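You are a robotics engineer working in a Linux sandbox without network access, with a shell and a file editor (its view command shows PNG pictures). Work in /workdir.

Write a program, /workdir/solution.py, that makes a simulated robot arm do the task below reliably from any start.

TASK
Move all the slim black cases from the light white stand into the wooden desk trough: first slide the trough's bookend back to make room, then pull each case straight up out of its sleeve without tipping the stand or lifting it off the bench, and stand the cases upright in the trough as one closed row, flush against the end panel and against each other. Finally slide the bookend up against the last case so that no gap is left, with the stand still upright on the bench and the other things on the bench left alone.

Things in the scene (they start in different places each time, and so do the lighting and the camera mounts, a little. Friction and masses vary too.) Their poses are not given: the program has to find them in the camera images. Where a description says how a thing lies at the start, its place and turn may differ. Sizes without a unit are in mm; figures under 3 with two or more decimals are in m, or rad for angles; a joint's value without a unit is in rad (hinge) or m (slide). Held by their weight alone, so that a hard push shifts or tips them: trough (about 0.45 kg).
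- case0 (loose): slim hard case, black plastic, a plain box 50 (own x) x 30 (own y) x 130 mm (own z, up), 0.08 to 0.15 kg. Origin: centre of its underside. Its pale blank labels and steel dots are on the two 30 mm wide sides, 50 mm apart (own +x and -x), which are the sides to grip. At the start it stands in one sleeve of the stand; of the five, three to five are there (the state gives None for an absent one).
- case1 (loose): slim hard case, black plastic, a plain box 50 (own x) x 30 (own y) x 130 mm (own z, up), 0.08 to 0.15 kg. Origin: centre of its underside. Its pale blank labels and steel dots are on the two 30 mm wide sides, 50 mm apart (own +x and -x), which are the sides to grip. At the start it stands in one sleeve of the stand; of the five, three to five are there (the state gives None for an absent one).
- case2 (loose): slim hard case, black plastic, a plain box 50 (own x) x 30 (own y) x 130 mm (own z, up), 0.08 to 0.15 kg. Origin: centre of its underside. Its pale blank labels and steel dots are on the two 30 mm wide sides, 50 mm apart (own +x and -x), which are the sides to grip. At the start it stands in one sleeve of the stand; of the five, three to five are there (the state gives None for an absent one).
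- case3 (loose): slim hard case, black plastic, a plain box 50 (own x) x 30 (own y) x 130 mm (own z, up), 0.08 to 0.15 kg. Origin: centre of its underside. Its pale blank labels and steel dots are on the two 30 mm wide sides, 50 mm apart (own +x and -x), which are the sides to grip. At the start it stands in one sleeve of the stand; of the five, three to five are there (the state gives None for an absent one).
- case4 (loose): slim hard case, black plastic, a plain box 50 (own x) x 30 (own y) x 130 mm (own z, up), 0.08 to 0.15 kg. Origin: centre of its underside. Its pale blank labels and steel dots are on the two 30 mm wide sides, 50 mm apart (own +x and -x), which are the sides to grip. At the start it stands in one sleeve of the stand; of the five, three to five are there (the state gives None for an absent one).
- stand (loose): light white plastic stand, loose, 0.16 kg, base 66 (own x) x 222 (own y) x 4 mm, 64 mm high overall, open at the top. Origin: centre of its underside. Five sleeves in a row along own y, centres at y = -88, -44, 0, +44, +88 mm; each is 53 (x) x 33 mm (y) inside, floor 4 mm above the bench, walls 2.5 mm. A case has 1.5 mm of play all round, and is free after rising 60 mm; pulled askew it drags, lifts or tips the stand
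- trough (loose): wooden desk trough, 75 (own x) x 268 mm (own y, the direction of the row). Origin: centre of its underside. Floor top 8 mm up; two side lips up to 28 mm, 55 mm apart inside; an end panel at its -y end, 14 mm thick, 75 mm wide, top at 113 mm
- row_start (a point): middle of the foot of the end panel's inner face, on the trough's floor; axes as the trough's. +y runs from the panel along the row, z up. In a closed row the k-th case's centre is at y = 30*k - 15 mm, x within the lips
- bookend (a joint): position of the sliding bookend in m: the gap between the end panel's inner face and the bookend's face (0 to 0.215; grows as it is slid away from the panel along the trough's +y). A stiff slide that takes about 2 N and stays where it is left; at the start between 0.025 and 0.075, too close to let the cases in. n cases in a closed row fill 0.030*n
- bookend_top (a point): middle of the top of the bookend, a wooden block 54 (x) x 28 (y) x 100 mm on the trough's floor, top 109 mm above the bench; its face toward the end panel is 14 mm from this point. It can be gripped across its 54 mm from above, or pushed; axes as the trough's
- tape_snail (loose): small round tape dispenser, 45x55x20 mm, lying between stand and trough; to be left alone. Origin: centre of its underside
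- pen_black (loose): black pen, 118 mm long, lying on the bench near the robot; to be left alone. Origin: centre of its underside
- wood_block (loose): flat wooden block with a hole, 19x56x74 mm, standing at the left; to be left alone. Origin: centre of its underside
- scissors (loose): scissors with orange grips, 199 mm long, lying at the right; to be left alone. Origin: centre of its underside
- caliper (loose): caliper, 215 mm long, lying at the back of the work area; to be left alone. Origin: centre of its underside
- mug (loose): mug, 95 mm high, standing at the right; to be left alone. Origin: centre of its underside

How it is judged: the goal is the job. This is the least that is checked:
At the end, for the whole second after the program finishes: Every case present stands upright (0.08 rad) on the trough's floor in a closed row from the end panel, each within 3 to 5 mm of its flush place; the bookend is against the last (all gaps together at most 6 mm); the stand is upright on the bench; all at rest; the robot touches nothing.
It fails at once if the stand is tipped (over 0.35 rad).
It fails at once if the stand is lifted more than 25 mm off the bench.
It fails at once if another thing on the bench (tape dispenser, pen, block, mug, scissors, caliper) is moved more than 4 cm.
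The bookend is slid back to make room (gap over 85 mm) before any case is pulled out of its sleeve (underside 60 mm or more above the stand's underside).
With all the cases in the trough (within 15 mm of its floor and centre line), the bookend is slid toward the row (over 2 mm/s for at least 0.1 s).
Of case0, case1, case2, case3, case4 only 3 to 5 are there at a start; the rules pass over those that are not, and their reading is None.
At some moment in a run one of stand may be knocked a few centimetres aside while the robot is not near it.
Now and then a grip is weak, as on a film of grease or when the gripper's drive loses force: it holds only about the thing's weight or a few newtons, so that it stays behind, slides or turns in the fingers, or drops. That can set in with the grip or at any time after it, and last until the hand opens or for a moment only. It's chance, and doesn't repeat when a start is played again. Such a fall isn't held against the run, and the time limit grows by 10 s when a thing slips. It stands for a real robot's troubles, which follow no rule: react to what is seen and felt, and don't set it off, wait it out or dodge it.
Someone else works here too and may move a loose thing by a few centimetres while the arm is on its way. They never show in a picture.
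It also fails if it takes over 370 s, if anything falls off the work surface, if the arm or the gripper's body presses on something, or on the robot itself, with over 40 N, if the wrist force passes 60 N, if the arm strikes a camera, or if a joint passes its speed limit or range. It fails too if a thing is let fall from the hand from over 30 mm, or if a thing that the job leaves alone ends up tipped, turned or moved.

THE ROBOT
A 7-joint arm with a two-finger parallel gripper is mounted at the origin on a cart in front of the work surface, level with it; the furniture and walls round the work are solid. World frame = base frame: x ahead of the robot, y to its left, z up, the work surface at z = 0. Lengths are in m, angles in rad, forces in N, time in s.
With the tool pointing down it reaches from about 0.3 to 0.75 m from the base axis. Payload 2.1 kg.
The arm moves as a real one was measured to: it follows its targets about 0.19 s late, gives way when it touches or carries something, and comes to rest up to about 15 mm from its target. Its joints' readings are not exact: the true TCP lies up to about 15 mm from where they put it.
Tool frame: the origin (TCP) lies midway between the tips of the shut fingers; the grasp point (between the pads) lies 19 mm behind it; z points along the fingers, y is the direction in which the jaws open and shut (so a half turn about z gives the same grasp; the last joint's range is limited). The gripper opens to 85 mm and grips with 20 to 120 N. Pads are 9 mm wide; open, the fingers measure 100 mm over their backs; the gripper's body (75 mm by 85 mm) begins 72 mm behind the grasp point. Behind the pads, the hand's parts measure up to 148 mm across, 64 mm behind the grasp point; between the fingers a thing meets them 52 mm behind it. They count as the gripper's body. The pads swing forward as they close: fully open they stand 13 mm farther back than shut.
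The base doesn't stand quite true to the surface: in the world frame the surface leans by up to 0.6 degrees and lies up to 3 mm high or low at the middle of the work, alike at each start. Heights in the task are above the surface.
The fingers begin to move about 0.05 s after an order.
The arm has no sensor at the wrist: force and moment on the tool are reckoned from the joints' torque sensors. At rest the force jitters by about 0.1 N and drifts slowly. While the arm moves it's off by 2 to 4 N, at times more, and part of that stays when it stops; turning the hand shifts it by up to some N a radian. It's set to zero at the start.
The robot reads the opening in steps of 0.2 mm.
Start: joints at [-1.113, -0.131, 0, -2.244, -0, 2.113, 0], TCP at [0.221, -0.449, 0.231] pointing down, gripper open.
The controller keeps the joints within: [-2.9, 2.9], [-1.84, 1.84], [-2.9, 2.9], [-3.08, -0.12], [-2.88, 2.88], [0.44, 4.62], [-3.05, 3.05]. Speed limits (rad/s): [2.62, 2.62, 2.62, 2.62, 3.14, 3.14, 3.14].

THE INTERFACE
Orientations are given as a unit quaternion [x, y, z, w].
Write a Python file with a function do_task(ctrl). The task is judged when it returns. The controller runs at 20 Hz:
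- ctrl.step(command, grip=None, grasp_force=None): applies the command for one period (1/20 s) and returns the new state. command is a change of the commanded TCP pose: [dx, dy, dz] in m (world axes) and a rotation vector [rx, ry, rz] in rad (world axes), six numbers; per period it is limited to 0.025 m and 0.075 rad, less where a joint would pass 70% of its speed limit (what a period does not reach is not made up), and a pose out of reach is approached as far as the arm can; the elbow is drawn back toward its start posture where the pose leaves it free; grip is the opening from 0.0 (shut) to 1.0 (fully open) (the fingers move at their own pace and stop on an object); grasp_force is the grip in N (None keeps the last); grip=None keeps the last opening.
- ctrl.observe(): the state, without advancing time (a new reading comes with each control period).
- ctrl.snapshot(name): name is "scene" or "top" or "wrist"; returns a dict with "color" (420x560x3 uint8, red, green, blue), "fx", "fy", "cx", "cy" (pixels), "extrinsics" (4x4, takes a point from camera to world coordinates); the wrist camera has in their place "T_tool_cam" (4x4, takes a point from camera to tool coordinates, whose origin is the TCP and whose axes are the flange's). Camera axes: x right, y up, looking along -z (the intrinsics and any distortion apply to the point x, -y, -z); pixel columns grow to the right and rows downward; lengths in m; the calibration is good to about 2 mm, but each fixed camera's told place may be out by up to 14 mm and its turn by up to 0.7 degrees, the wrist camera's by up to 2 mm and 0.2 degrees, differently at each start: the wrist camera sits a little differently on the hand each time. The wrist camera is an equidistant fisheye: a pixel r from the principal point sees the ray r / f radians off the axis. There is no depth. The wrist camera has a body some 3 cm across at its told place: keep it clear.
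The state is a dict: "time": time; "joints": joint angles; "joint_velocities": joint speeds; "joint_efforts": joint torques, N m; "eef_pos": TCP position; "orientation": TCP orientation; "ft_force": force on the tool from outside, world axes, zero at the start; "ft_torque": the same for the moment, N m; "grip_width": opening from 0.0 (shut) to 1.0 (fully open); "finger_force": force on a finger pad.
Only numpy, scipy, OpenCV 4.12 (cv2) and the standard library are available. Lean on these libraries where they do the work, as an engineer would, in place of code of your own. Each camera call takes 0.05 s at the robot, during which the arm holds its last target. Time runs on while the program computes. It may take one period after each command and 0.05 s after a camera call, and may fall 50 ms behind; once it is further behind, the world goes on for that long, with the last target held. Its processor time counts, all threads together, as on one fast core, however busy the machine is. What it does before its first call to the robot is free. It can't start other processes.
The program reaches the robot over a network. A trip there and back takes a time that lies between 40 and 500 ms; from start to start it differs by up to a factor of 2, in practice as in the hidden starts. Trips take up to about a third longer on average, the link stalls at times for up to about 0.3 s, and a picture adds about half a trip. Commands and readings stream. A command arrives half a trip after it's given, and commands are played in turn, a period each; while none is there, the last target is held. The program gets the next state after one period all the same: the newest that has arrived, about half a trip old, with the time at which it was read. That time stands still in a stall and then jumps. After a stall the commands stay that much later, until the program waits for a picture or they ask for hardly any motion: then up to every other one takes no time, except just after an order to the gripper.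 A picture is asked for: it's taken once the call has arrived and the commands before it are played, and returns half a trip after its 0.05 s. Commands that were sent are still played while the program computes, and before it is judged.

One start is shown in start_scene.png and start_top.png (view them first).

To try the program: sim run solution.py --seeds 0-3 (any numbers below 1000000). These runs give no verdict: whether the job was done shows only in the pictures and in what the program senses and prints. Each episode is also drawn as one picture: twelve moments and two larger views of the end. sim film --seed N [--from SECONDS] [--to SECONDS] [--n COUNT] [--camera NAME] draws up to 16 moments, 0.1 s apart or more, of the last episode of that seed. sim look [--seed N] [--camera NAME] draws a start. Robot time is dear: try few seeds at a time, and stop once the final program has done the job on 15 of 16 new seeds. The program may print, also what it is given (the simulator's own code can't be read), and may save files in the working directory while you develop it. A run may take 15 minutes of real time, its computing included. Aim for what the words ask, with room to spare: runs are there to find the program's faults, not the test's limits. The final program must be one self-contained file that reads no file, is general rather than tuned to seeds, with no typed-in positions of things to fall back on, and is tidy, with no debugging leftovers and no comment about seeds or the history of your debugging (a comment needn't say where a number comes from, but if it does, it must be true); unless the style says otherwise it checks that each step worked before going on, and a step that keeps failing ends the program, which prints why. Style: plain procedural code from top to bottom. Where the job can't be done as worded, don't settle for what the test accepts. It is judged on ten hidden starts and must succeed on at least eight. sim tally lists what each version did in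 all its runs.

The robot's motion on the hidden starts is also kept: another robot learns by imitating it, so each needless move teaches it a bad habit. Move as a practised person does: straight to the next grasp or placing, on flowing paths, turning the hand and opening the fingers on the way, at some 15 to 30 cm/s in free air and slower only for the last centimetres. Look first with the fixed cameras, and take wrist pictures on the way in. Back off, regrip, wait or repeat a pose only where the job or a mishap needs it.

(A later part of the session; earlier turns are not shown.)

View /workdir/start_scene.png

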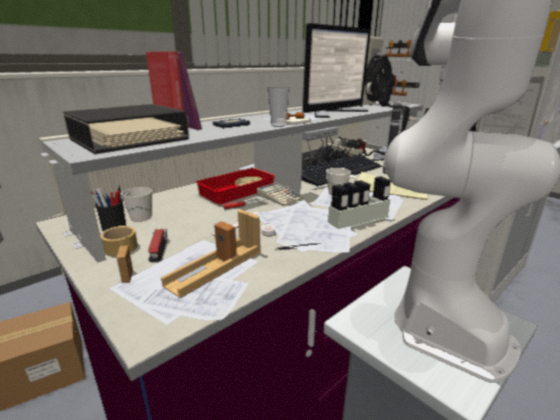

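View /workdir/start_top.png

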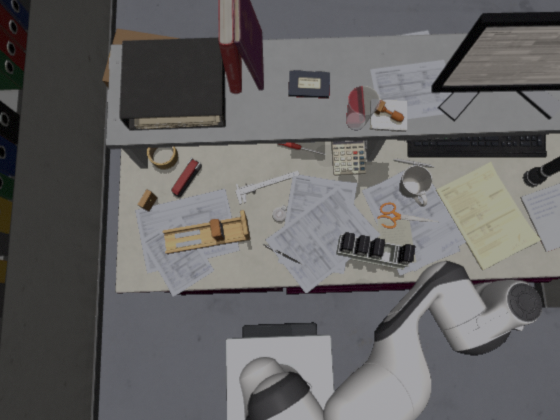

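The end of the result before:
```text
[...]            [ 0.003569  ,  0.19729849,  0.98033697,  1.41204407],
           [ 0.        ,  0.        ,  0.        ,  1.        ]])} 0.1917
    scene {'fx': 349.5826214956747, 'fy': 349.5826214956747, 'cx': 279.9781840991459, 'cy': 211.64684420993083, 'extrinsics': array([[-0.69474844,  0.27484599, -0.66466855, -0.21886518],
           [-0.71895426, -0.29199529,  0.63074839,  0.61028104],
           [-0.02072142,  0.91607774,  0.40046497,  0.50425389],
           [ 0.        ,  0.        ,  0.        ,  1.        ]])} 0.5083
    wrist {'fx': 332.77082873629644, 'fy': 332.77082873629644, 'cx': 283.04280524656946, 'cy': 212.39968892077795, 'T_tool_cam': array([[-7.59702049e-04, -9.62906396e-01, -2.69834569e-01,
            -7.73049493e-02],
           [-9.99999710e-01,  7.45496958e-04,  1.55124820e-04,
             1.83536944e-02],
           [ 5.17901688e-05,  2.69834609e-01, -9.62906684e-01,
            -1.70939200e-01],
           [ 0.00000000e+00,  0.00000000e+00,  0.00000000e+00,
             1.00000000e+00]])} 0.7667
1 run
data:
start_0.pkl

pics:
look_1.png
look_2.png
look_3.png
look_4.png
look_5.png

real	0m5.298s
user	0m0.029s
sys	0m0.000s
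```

```bash
cd /workdir; python3 -c "
import cv2,numpy as np
im=[cv2.imread('pics/look_%d.png'%i) for i in range(1,6)]
print([i.shape for i in im])
cv2.imwrite('/tmp/a.png',np.vstack([np.hstack(im[:2]),np.hstack(im[2:4])]))
import pickle
d=pickle.load(open('data/start_0.pkl','rb'))
cv2.imwrite('/tmp/b.png',cv2.resize(d['top']['color'][140:320,110:470,::-1],None,fx=4,fy=4,interpolation=cv2.INTER_CUBIC))
cv2.imwrite('/tmp/c.png',cv2.resize(d['scene']['color'][150:340,90:450,::-1],None,fx=4,fy=4,interpolation=cv2.INTER_CUBIC))
"
```

View /tmp/a.png

View /tmp/b.png

View /tmp/c.png

```text
[(420, 560, 3), (420, 560, 3), (420, 560, 3), (420, 560, 3), (420, 560, 3)]
```

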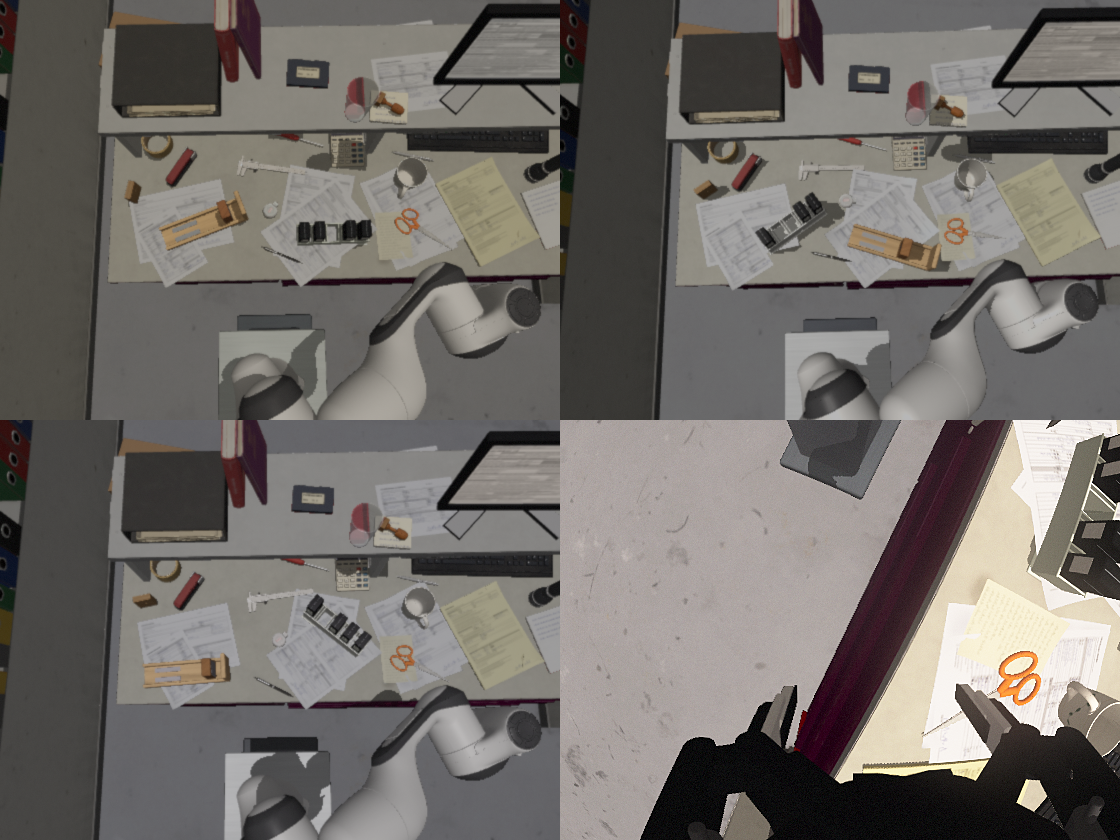

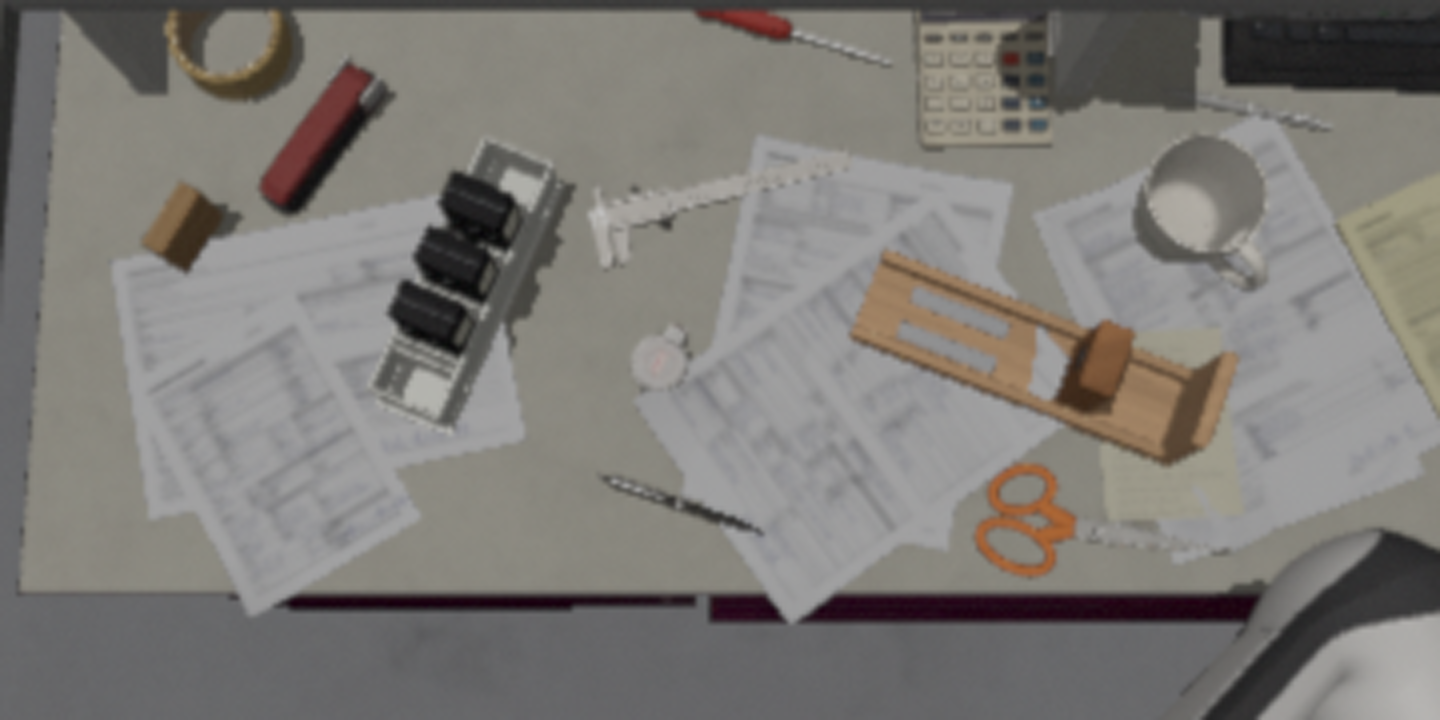

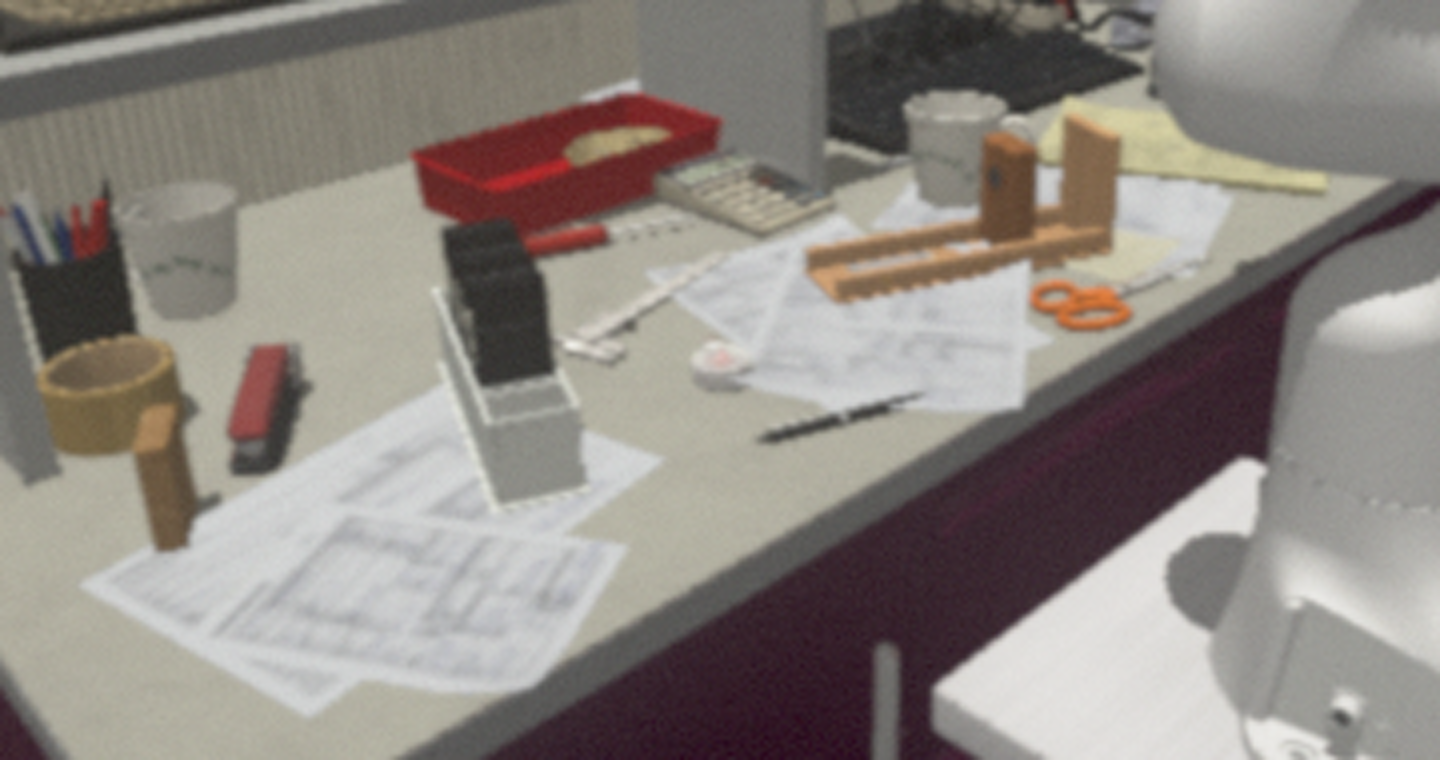

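```bash
cd /workdir; for s in $(seq 4 27); do sim look --seed $s --camera top >/dev/null; done; ls pics | wc -l; python3 -c "
import cv2,numpy as np
im=[cv2.imread('pics/look_%d.png'%i)[120:310,100:480] for i in range(6,30)]
cv2.imwrite('/tmp/a.png',np.vstack([np.hstack(im[i:i+4]) for i in range(0,24,4)]))"
```

View /tmp/a.png

```text
29
```

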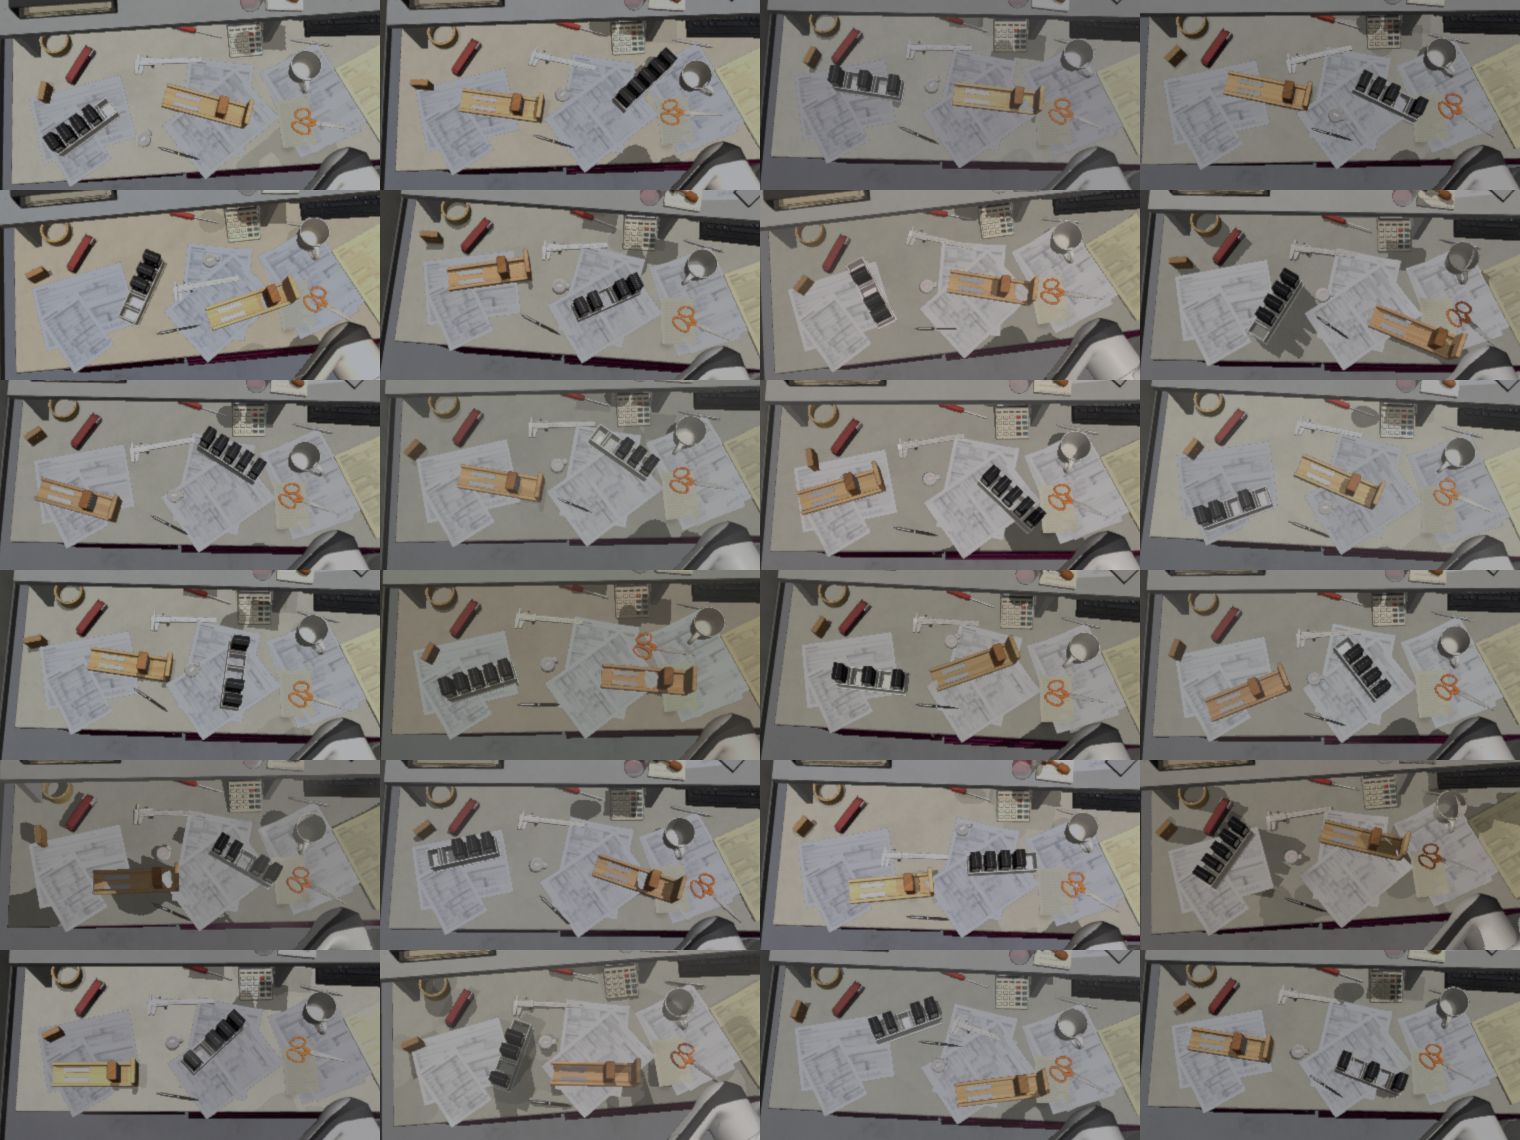

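```bash
cd /workdir; cat > u.py <<'E'
import numpy as np, pickle, cv2
def ray(c,u,v):
    T=c['extrinsics']; d=T[:3,:3]@np.array([(u-c['cx'])/c['fx'],-(v-c['cy'])/c['fy'],-1]); return T[:3,3],d
def at(c,u,v,z):
    o,d=ray(c,u,v); return o+d*(z-o[2])/d[2]
E
python3 -c "
from u import *
d=pickle.load(open('data/start_0.pkl','rb'))
print(at(d['top'],367,230,.01),at(d['top'],330,213,.01),at(d['top'],406,247,.01),at(d['top'],228,205,.134),at(d['top'],240,178,.064),at(d['top'],213,241,.064))
print(at(d['top'],120,288,0),at(d['top'],400,288,0))
cv2.imwrite('/tmp/a.png',cv2.resize(np.hstack([d['top']['color'],d['scene']['color']])[:,:,::-1],None,fx=1.6,fy=1.6))
"
```

View /tmp/a.png

```text
[ 0.48366147 -0.28026059  0.01      ] [ 0.53912462 -0.16595524  0.01      ] [ 0.42893191 -0.39916009  0.01      ] [0.53994953 0.14190717 0.134     ] [0.64067847 0.11416592 0.064     ] [0.44568158 0.19341578 0.064     ]
[0.31200308 0.4854676  0.        ] [ 0.30349468 -0.37533775  0.        ]
```

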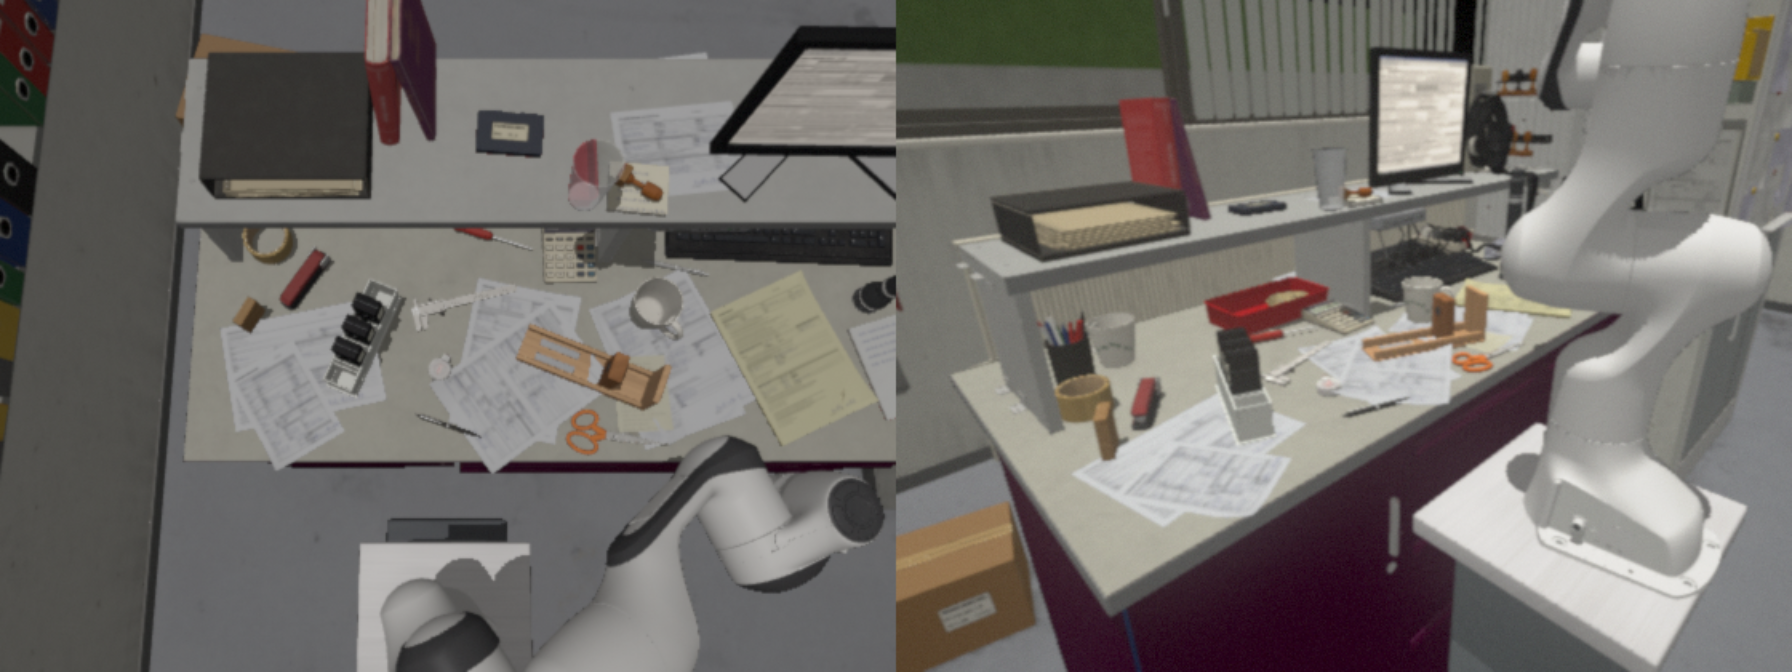

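```bash
cd /workdir; python3 -c "
from u import *
d=pickle.load(open('data/start_0.pkl','rb'))
o1,d1=ray(d['top'],110.6,138.7);o2,d2=ray(d['scene'],76,175)
t=np.linalg.lstsq(np.c_[d1,-d2],o2-o1,rcond=None)[0];print(o1+t[0]*d1,o2+t[1]*d2)
"
cat > probe1.py <<'E'
import numpy as np, pickle
from scipy.spatial.transform import Rotation as R
def down(y): return R.from_euler('z',y)*R.from_euler('x',np.pi)
def do_task(ctrl):
    s=ctrl.observe(); log=[]; pics=[]
    P=[s['eef_pos'].copy(),R.from_quat(s['orientation'])]
    def step(p,r,g=None):
        s=ctrl.step(np.r_[p-P[0],(r*P[1].inv()).as_rotvec()],grip=g)
        P[0],P[1]=p.copy(),r; log.append((p.copy(),r.as_quat(),s))
    def move(p,y,v=.25,hold=0,g=None):
        p=np.array(p);p0,r0=P[0].copy(),P[1];rv=(down(y)*r0.inv()).as_rotvec()
        n=int(max(np.linalg.norm(p-p0)/v*1.6,np.linalg.norm(rv)/1.2*1.6,.4)*20)
        for i in range(1,n+1):
            a=.5-.5*np.cos(np.pi*i/n); step(p0+a*(p-p0),R.from_rotvec(a*rv)*r0,g)
        for i in range(hold): step(P[0],P[1])
    def pic(tag):
        s0=ctrl.observe(); c=ctrl.snapshot('wrist'); s1=ctrl.observe(); pics.append((tag,c,s0,s1,len(log)))
    ty=np.arctan2(.233,.11)
    ax=np.array([np.cos(ty),np.sin(ty),0]); c=np.array([.484,-.28,0])
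    move(c-ax*.04+[0,0,.2],ty-np.pi);pic('t_moving');move(P[0],ty-np.pi,hold=10);pic('t0')
    move(c-ax*.04+[0,0,.16],ty-np.pi,hold=15,g=.8);pic('t1')
    move(c-ax*.04+[0.003,0,.16],ty-np.pi,hold=15)
    move(c-ax*.04+[0.003,0.003,.16],ty-np.pi,hold=15)
    move(c-ax*.04+[0.003,0.003,.163],ty-np.pi,hold=15)
    move(c-ax*.04+[0.003,0.003,.24],ty-np.pi,hold=10)
    sy=np.arctan2(-.079,.195)
    move([.535,.145,.24],sy,hold=15);pic('s0')
    move([.535,.145,.18],sy,hold=15);pic('s1')
    move([.535,.145,.26],sy,hold=15)
    move(c-ax*.08+[0,0,.26],ty,hold=15);pic('t2')
    move(c-ax*.04+[0,0,.17],ty,hold=15,g=0);pic('t3')
    pickle.dump((log,pics),open('/workdir/data/p1.pkl','wb'))
E
sim run probe1.py --seeds 0
cat >> u.py <<'E'
def plot(series,fn,W=1500,H=170):
    out=[]
    for name,t,ys in series:
        im=np.full((H,W,3),255,np.uint8); ys=np.array(ys).reshape(len(t),-1); lo,hi=np.nanmin(ys),np.nanmax(ys)+1e-9
        t=np.array(t,float); X=(t-t[0])/(t[-1]-t[0])*(W-1)
        for k in range(int(np.ceil(t[0])),int(t[-1])+1):
            x=int((k-t[0])/(t[-1]-t[0])*(W-1)); cv2.line(im,(x,0),(x,H),(235,235,235)); cv2.putText(im,str(k),(x,H-2),0,.3,(90,90,90))
        if lo<0<hi: y=int((hi)/(hi-lo)*(H-1)); cv2.line(im,(0,y),(W,y),(200,200,200))
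        for j in range(ys.shape[1]):
            cv2.polylines(im,[np.c_[X,(hi-ys[:,j])/(hi-lo)*(H-1)].astype(np.int32)],False,[(0,0,220),(0,160,0),(220,0,0),(0,0,0),(200,0,200),(0,170,220),(170,170,0)][j],1,cv2.LINE_AA)
        cv2.putText(im,'%s [%.2f, %.2f]'%(name,lo,hi),(5,14),0,.5,(0,0,0)); im[-1]=0; out.append(im)
    cv2.imwrite(fn,np.vstack(out))
E
python3 -c "
from u import *
from scipy.spatial.transform import Rotation as R
log,pics=pickle.load(open('data/p1.pkl','rb'))
t=[l[2]['time'] for l in log];c=np.array([l[0] for l in log]);m=np.array([l[2]['eef_pos'] for l in log])
er=(R.from_quat([l[2]['orientation'] for l in log])*R.from_quat([l[1] for l in log]).inv()).as_rotvec()
plot([('pos',t,m),('err',t,np.clip((m-c)*1e3,-12,12)),('rot deg',t,np.clip(np.degrees(er),-2,2)),('F',t,[l[2]['ft_force'] for l in log]),('g',t,[l[2]['grip_width'] for l in log])],'/tmp/a.png',H=220)
for p in pics: print(p[0],p[2]['time'],p[3]['time'],p[3]['eef_pos'],(m-c)[p[4]-1]*1e3,np.degrees(er[p[4]-1]))
im=[p[1]['color'][:,:,::-1] for p in pics]; im+=[im[0]*0]*2
cv2.imwrite('/tmp/b.png',np.vstack([np.hstack(im[i:i+3]) for i in (0,3,6)]))
"
```

View /tmp/a.png

View /tmp/b.png

```text
[0.68933466 0.4369379  0.27802525] [0.68045573 0.41234363 0.26499788]
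seed 0: ran (23.09 s)
  peaks (forces smoothed over 0.04 s; joint_speed as a share of its limit): {'wrist_N': 1.73, 'joint_speed': 0.4}
seed 0 drawn, picture: /workdir/pics/film_2_0.png
1 run
t_moving 1.6583 1.9583 [ 0.46034619 -0.30928908  0.20115145] [-33.76505897  -6.27411169   5.8912088 ] [0.37659272 0.10092007 7.40018879]
t0 2.8833 3.175 [ 0.46324497 -0.31125779  0.20018515] [-3.55505042  5.18916529  0.23327507] [ 0.69209298 -0.07745324  0.57477588]
t1 4.3417 4.6333 [ 0.46638609 -0.31254604  0.15855798] [-0.36142138  3.8863337  -1.33097145] [1.1829159  0.24464513 0.53559175]
s0 12.7167 13.0333 [0.5329396  0.14581891 0.23927385] [-1.99536314  0.52287484 -0.71805876] [ 0.48861813 -0.24433522 -0.9557129 ]
s1 14.1667 14.475 [0.53354435 0.14642974 0.17646105] [-1.55483332  1.69530228 -3.43268398] [ 0.46028135  1.07870652 -0.62597527]
t2 19.6833 20.0667 [ 0.4506017  -0.35260204  0.25835386] [ 0.71515229 -0.16568437 -1.58082676] [-1.42408167 -0.38122269 -0.44139145]
t3 21.425 21.7 [ 0.46530874 -0.31625844  0.16636504] [-1.98235474 -0.5879027  -3.50300606] [-0.23768895  1.23112182  0.92571023]
```

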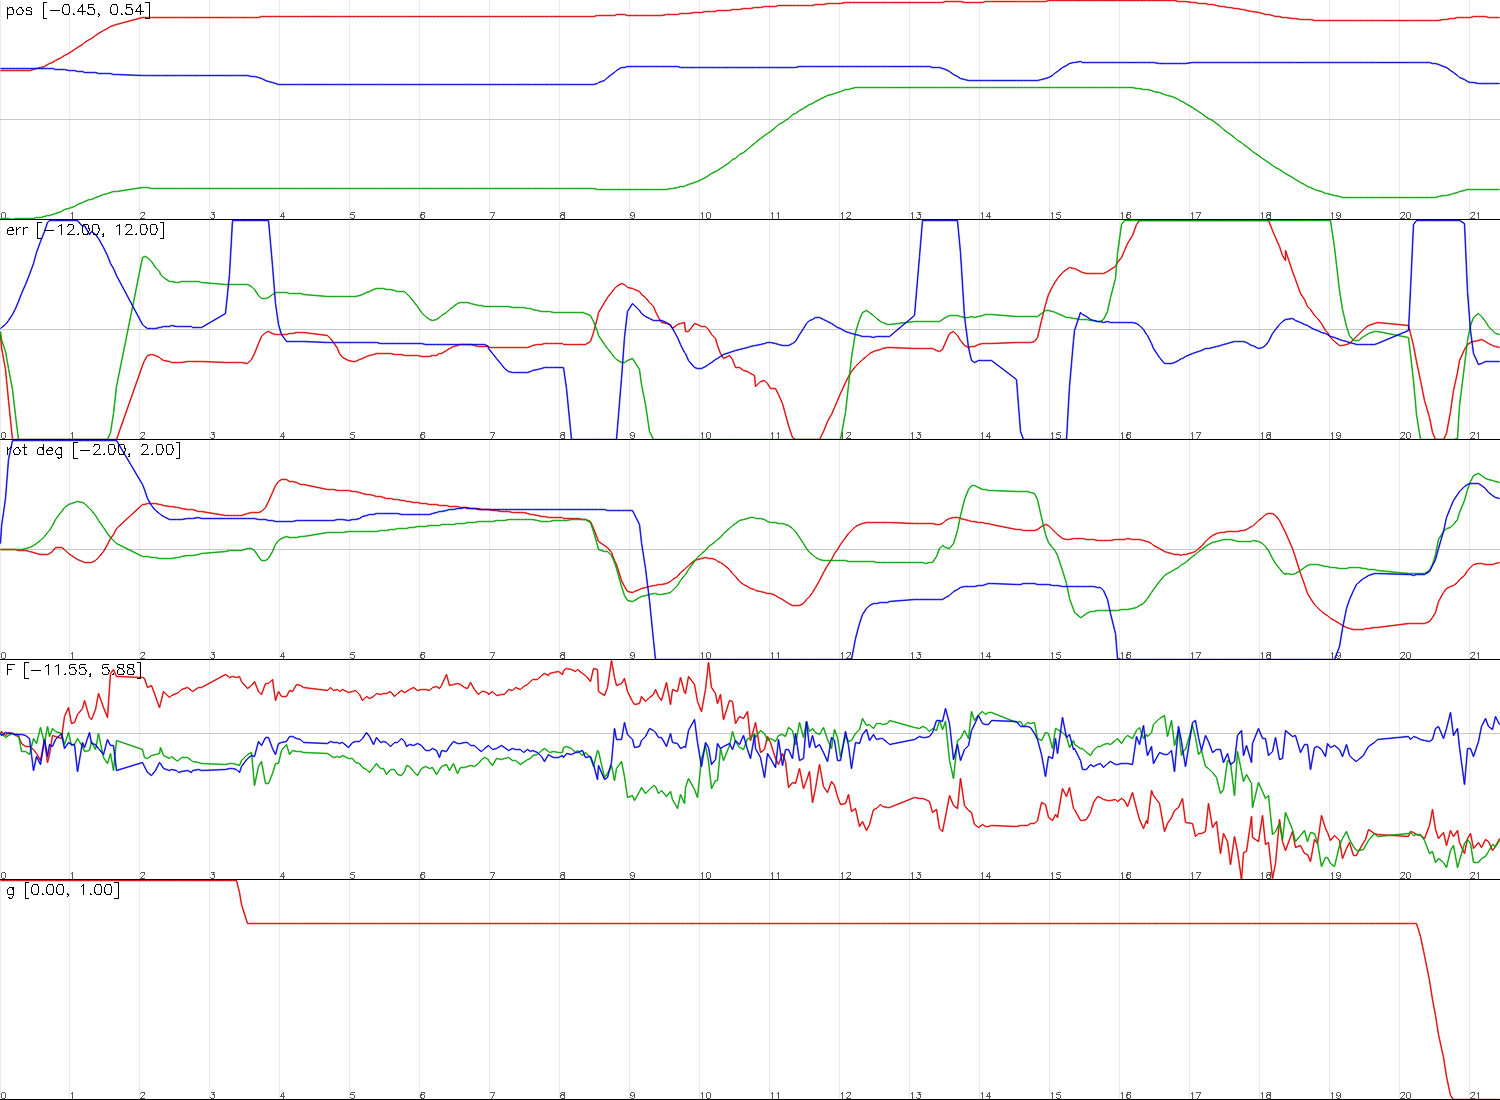

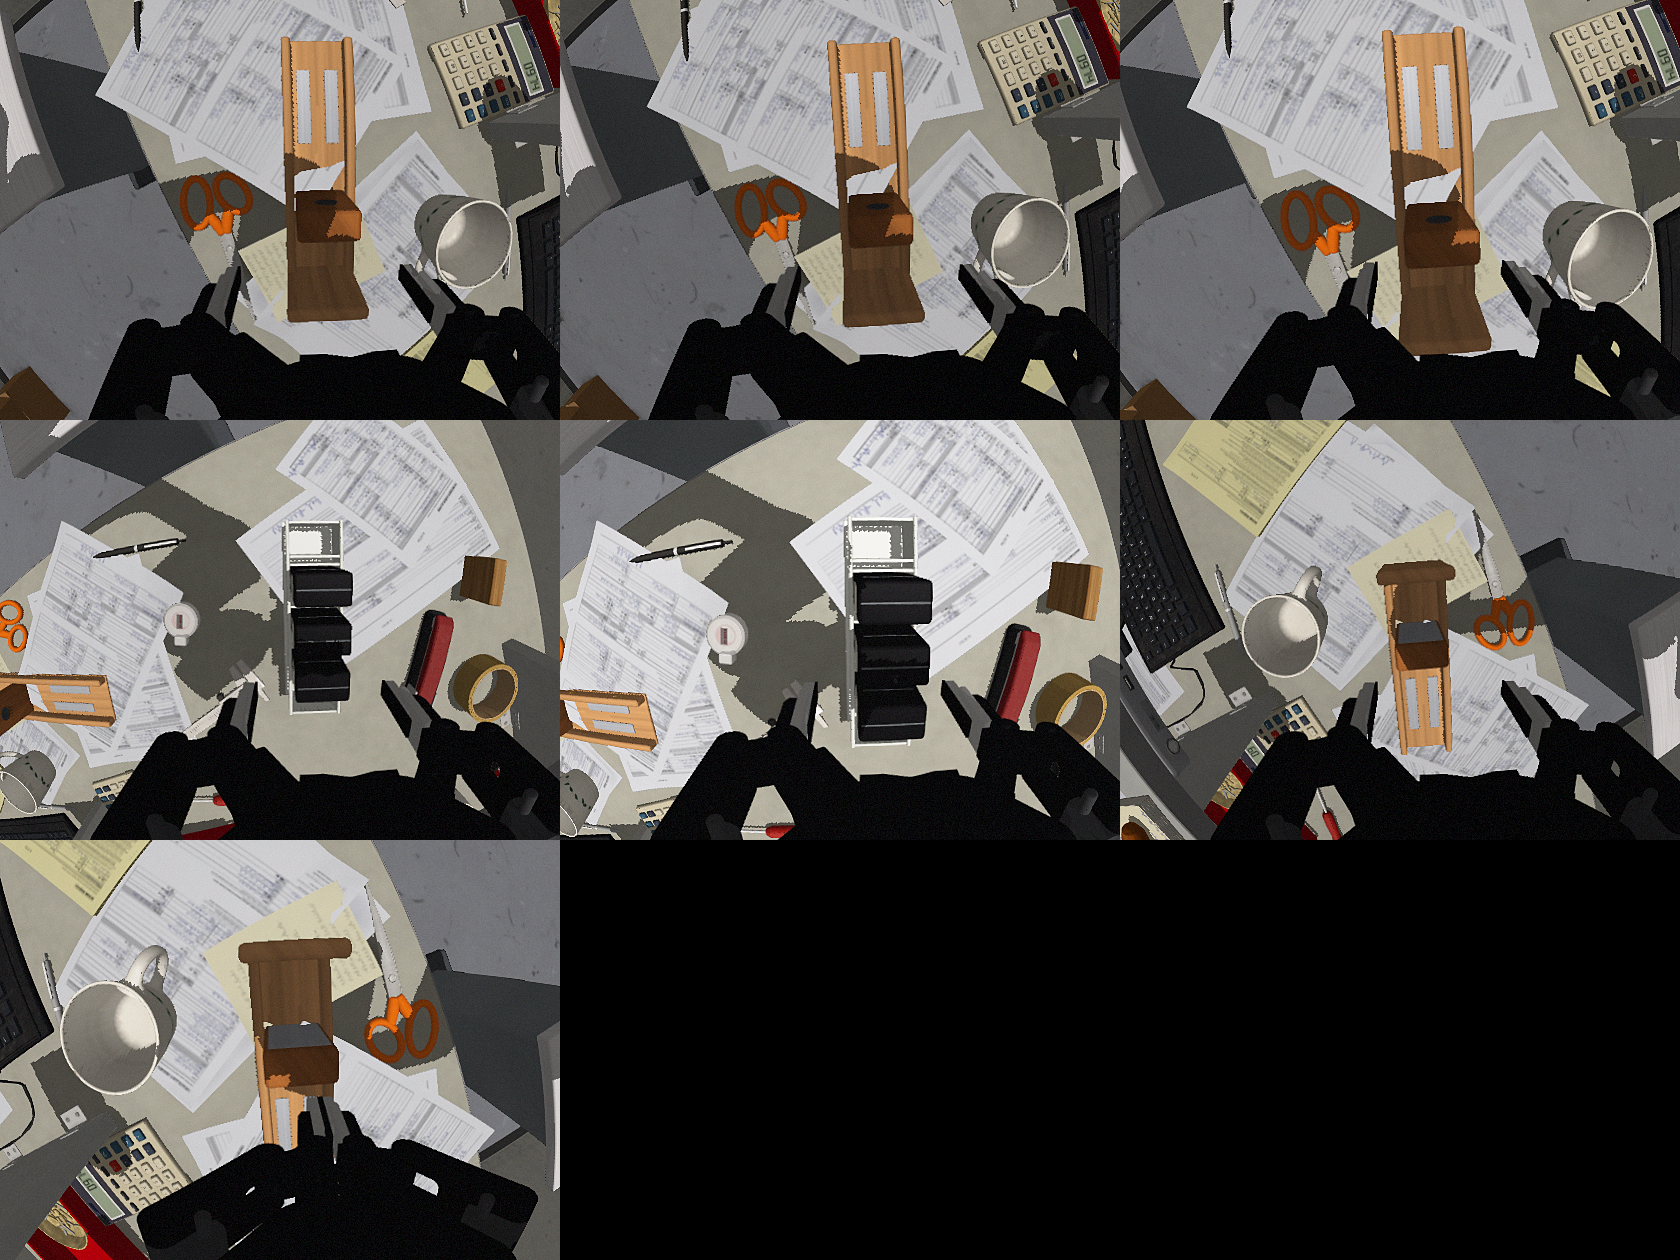

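```bash
cd /workdir; cat >> u.py <<'E'
from scipy.spatial.transform import Rotation as R
DH=[(0,.333,0),(0,0,-np.pi/2),(0,.316,np.pi/2),(.0825,0,np.pi/2),(-.0825,.384,-np.pi/2),(0,0,np.pi/2),(.088,0,np.pi/2)]
TOOL=np.eye(4)
def fk(q,tool=None):
    T=np.eye(4);Z=[];O=[]
    for (a,d,al),t in zip(DH,q):
        ca,sa,c,s=np.cos(al),np.sin(al),np.cos(t),np.sin(t)
        T=T@np.array([[c,-s,0,a],[s*ca,c*ca,-sa,-sa*d],[s*sa,c*sa,ca,ca*d],[0,0,0,1]]);Z.append(T[:3,2]);O.append(T[:3,3])
    T=T@(TOOL if tool is None else tool);Z=np.array(Z);O=np.array(O)
    return T,np.vstack([np.cross(Z,T[:3,3]-O).T,Z.T])
def pose(s):
    T=np.eye(4);T[:3,:3]=R.from_quat(s['orientation']).as_matrix();T[:3,3]=s['eef_pos'];return T
E
python3 -c "
from u import *
np.set_printoptions(precision=5,suppress=True,linewidth=150)
log,pics=pickle.load(open('data/p1.pkl','rb'))
for i in (0,100,250,380): print(np.linalg.inv(fk(log[i][2]['joints'])[0])@pose(log[i][2]))
for i in range(0,len(log),8): print(log[i][2]['time'],log[i][2]['joints'])
t=np.array([l[2]['time'] for l in log]);print(np.round(np.diff(t),3))
im=[cv2.resize(pics[i][1]['color'][y:y+340,230:410,::-1],None,fx=3,fy=3,interpolation=cv2.INTER_CUBIC) for i,y in ((2,20),(4,40),(6,60))]
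cv2.imwrite('/tmp/b.png',(255*(np.hstack(im)/255)**.6).astype(np.uint8))
"
```

View /tmp/b.png

```text
[[ 1.      -0.      -0.       0.     ]
 [ 0.       1.      -0.      -0.     ]
 [-0.       0.       1.       0.29843]
 [ 0.       0.       0.       1.     ]]
[[ 1.       0.      -0.      -0.     ]
 [-0.       1.      -0.       0.     ]
 [ 0.       0.       1.       0.29843]
 [ 0.       0.       0.       1.     ]]
[[ 1.      -0.      -0.      -0.     ]
 [ 0.       1.      -0.      -0.     ]
 [ 0.       0.       1.       0.29843]
 [ 0.       0.       0.       1.     ]]
[[ 1.       0.       0.       0.     ]
 [-0.       1.       0.       0.     ]
 [-0.      -0.       1.       0.29843]
 [ 0.       0.       0.       1.     ]]
0.0 [-1.11299 -0.13207  0.00003 -2.24307 -0.       2.11285  0.00002]
0.3583 [-1.11259 -0.13205  0.00248 -2.24307  0.       2.11287  0.00616]
0.75 [-1.07943 -0.12892  0.05668 -2.24307  0.00001  2.11286  0.22363]
1.175 [-0.98984 -0.09072  0.16209 -2.23363  0.00001  2.13931  0.71851]
1.5833 [-0.88517  0.00023  0.22392 -2.15372  0.       2.14885  1.18286]
2.275 [-0.81604  0.07605  0.22514 -2.08057 -0.00412  2.14886  1.41116]
2.675 [-0.79427  0.07604  0.20173 -2.07992 -0.00411  2.14887  1.41119]
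3.3833 [-0.75847  0.07606  0.16593 -2.07959 -0.00411  2.14884  1.41118]
3.7917 [-0.74352  0.11053  0.15073 -2.09308 -0.0041   2.19776  1.41122]
4.1833 [-0.72519  0.14402  0.1322  -2.10316 -0.00421  2.23053  1.41122]
4.8583 [-0.70354  0.14401  0.11071 -2.10318 -0.00421  2.23104  1.41122]
5.275 [-0.6924   0.14401  0.1014  -2.10317 -0.00422  2.232    1.41154]
5.6833 [-0.67932  0.14402  0.08885 -2.10314 -0.00422  2.23229  1.41188]
6.0833 [-0.66913  0.14401  0.07851 -2.10317 -0.00422  2.2324   1.41188]
6.475 [-0.65804  0.14401  0.07106 -2.10316 -0.00422  2.23239  1.41395]
6.8833 [-0.64937  0.14401  0.06275 -2.10317 -0.00422  2.23239  1.41457]
7.275 [-0.64252  0.14402  0.05585 -2.10316 -0.00423  2.23238  1.41459]
7.6833 [-0.63648  0.14403  0.04974 -2.10219 -0.0042   2.23239  1.41456]
8.05 [-0.63171  0.14402  0.04492 -2.10182 -0.00422  2.23238  1.41458]
8.4833 [-0.62694  0.14218  0.04008 -2.09896 -0.00421  2.23237  1.41459]
8.8833 [-0.62374  0.06149  0.03677 -2.00918 -0.00423  2.086    1.41456]
9.2833 [-0.62052  0.05068  0.0336  -2.00634 -0.00421  2.07528  1.41459]
9.6833 [-0.60324  0.05097  0.03297 -2.01021 -0.00423  2.07527  1.41096]
10.0833 [-0.55084  0.02058  0.06315 -2.05368 -0.00421  2.07528  1.33248]
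10.475 [-0.46643 -0.04334  0.11983 -2.1244  -0.00422  2.07528  1.20302]
10.875 [-0.34776 -0.08284  0.1844  -2.16648  0.00221  2.07528  1.04776]
11.2667 [-0.22201 -0.08531  0.23933 -2.16836  0.00517  2.07528  0.89966]
11.6583 [-0.11153 -0.06262  0.27256 -2.13624  0.00518  2.07528  0.77457]
12.0833 [-0.02811 -0.00662  0.27764 -2.07709  0.00518  2.07526  0.68759]
12.4833 [ 0.00975  0.01077  0.25634 -2.05872  0.00516  2.07528  0.66588]
13.1917 [ 0.05812  0.01092  0.20666 -2.05824  0.00518  2.07526  0.6631 ]
13.575 [ 0.07288  0.03876  0.19231 -2.07829  0.00265  2.11876  0.6631 ]
13.9833 [ 0.09769  0.09841  0.16756 -2.11367 -0.00337  2.19406  0.66309]
14.6917 [ 0.12725  0.09835  0.13854 -2.11369 -0.00335  2.19506  0.66309]
15.0917 [ 0.13807  0.0611   0.12712 -2.0658  -0.00335  2.12855  0.66312]
15.475 [ 0.1522   0.00505  0.11278 -2.00967 -0.00336  2.03607  0.66311]
15.875 [ 0.16566  0.00656  0.09886 -2.00965 -0.00336  2.03561  0.6631 ]
16.2917 [ 0.17478  0.00655  0.08234 -2.01024 -0.00337  2.03478  0.63887]
16.6833 [ 0.1706  -0.00555  0.03158 -2.0333  -0.00336  2.03478  0.48798]
17.0833 [ 0.1271  -0.05933 -0.03565 -2.09274 -0.00336  2.03479  0.19425]
17.4917 [ 0.05109 -0.11062 -0.13331 -2.14706 -0.01002  2.03478 -0.24016]
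17.8917 [-0.03941 -0.12165 -0.23318 -2.15676 -0.02374  2.03481 -0.71578]
18.2833 [-0.13676 -0.10915 -0.30761 -2.13613 -0.02487  2.0348  -1.16174]
18.6917 [-0.23892 -0.03634 -0.33826 -2.05793 -0.02431  2.03478 -1.52761]
19.0667 [-0.31173  0.02333 -0.3374  -1.99478 -0.00814  2.03478 -1.73091]
19.4917 [-0.36448  0.0438  -0.29803 -1.97268 -0.00401  2.03478 -1.78087]
20.2417 [-0.42059  0.04381 -0.24077 -1.97185 -0.004    2.03478 -1.78088]
20.675 [-0.42958  0.06678 -0.21044 -1.99963 -0.00009  2.06723 -1.77946]
21.0583 [-0.42975  0.13585 -0.16163 -2.09028  0.00559  2.20779 -1.74438]
[0.017 0.067 0.042 0.05  0.042 0.042 0.05  0.05  0.058 0.067 0.033 0.067 0.05  0.05  0.025 0.042 0.05  0.075 0.05  0.058 0.033 0.042 0.05  0.067
 0.033 0.075 0.025 0.05  0.05  0.067 0.058 0.05  0.033 0.042 0.375 0.025 0.05  0.058 0.058 0.05  0.025 0.042 0.083 0.025 0.075 0.025 0.042 0.083
 0.058 0.017 0.083 0.05  0.342 0.058 0.042 0.058 0.042 0.033 0.083 0.05  0.042 0.058 0.05  0.05  0.042 0.058 0.05  0.042 0.033 0.075 0.05  0.042
 0.05  0.058 0.05  0.333 0.05  0.042 0.05  0.042 0.042 0.075 0.058 0.042 0.058 0.05  0.05  0.042 0.058 0.05  0.05  0.05  0.042 0.05  0.058 0.05
 0.05  0.042 0.033 0.05  0.058 0.05  0.058 0.058 0.05  0.05  0.05  0.05  0.033 0.058 0.05  0.05  0.058 0.05  0.05  0.042 0.05  0.05  0.058 0.05
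 0.042 0.05  0.008 0.05  0.067 0.067 0.05  0.058 0.05  0.05  0.058 0.05  0.05  0.05  0.033 0.067 0.05  0.05  0.05  0.025 0.05  0.075 0.05  0.017
 0.05  0.075 0.05  0.033 0.067 0.05  0.058 0.05  0.05  0.025 0.075 0.05  0.05  0.05  0.025 0.075 0.042 0.05  0.058 0.033 0.067 0.042 0.05  0.058
 0.05  0.042 0.042 0.033 0.075 0.058 0.033 0.067 0.05  0.05  0.008 0.05  0.083 0.05  0.05  0.058 0.05  0.042 0.05  0.033 0.033 0.05  0.083 0.05
 0.033 0.067 0.05  0.058 0.05  0.05  0.017 0.075 0.058 0.042 0.033 0.075 0.05  0.05  0.042 0.042 0.067 0.033 0.067 0.05  0.05  0.042 0.033 0.05
 0.058 0.058 0.058 0.05  0.042 0.042 0.042 0.075 0.042 0.05  0.058 0.05  0.05  0.05  0.05  0.05  0.05  0.05  0.033 0.067 0.033 0.358 0.067 0.05
 0.042 0.05  0.05  0.058 0.042 0.033 0.05  0.058 0.058 0.05  0.05  0.058 0.05  0.05  0.042 0.05  0.058 0.05  0.033 0.042 0.358 0.067 0.033 0.067
 0.042 0.05  0.05  0.058 0.05  0.05  0.05  0.05  0.025 0.075 0.05  0.05  0.05  0.017 0.083 0.033 0.05  0.067 0.042 0.05  0.042 0.05  0.058 0.042
 0.067 0.033 0.05  0.05  0.042 0.075 0.05  0.05  0.05  0.05  0.008 0.058 0.033 0.075 0.075 0.042 0.058 0.042 0.058 0.05  0.008 0.042 0.1   0.042
 0.05  0.042 0.058 0.042 0.05  0.058 0.058 0.05  0.05  0.05  0.05  0.05  0.05  0.025 0.05  0.075 0.017 0.083 0.05  0.042 0.042 0.067 0.042 0.05
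 0.05  0.042 0.    0.092 0.05  0.075 0.05  0.05  0.042 0.058 0.042 0.05  0.058 0.025 0.05  0.05  0.075 0.042 0.058 0.042 0.058 0.05  0.025 0.075
 0.025 0.042 0.083 0.042 0.442 0.033 0.042 0.042 0.067 0.05  0.067 0.05  0.042 0.05  0.058 0.05  0.05  0.05  0.05  0.042 0.058 0.05  0.042 0.042
 0.067 0.05  0.05  0.05  0.05  0.05  0.05 ]
```

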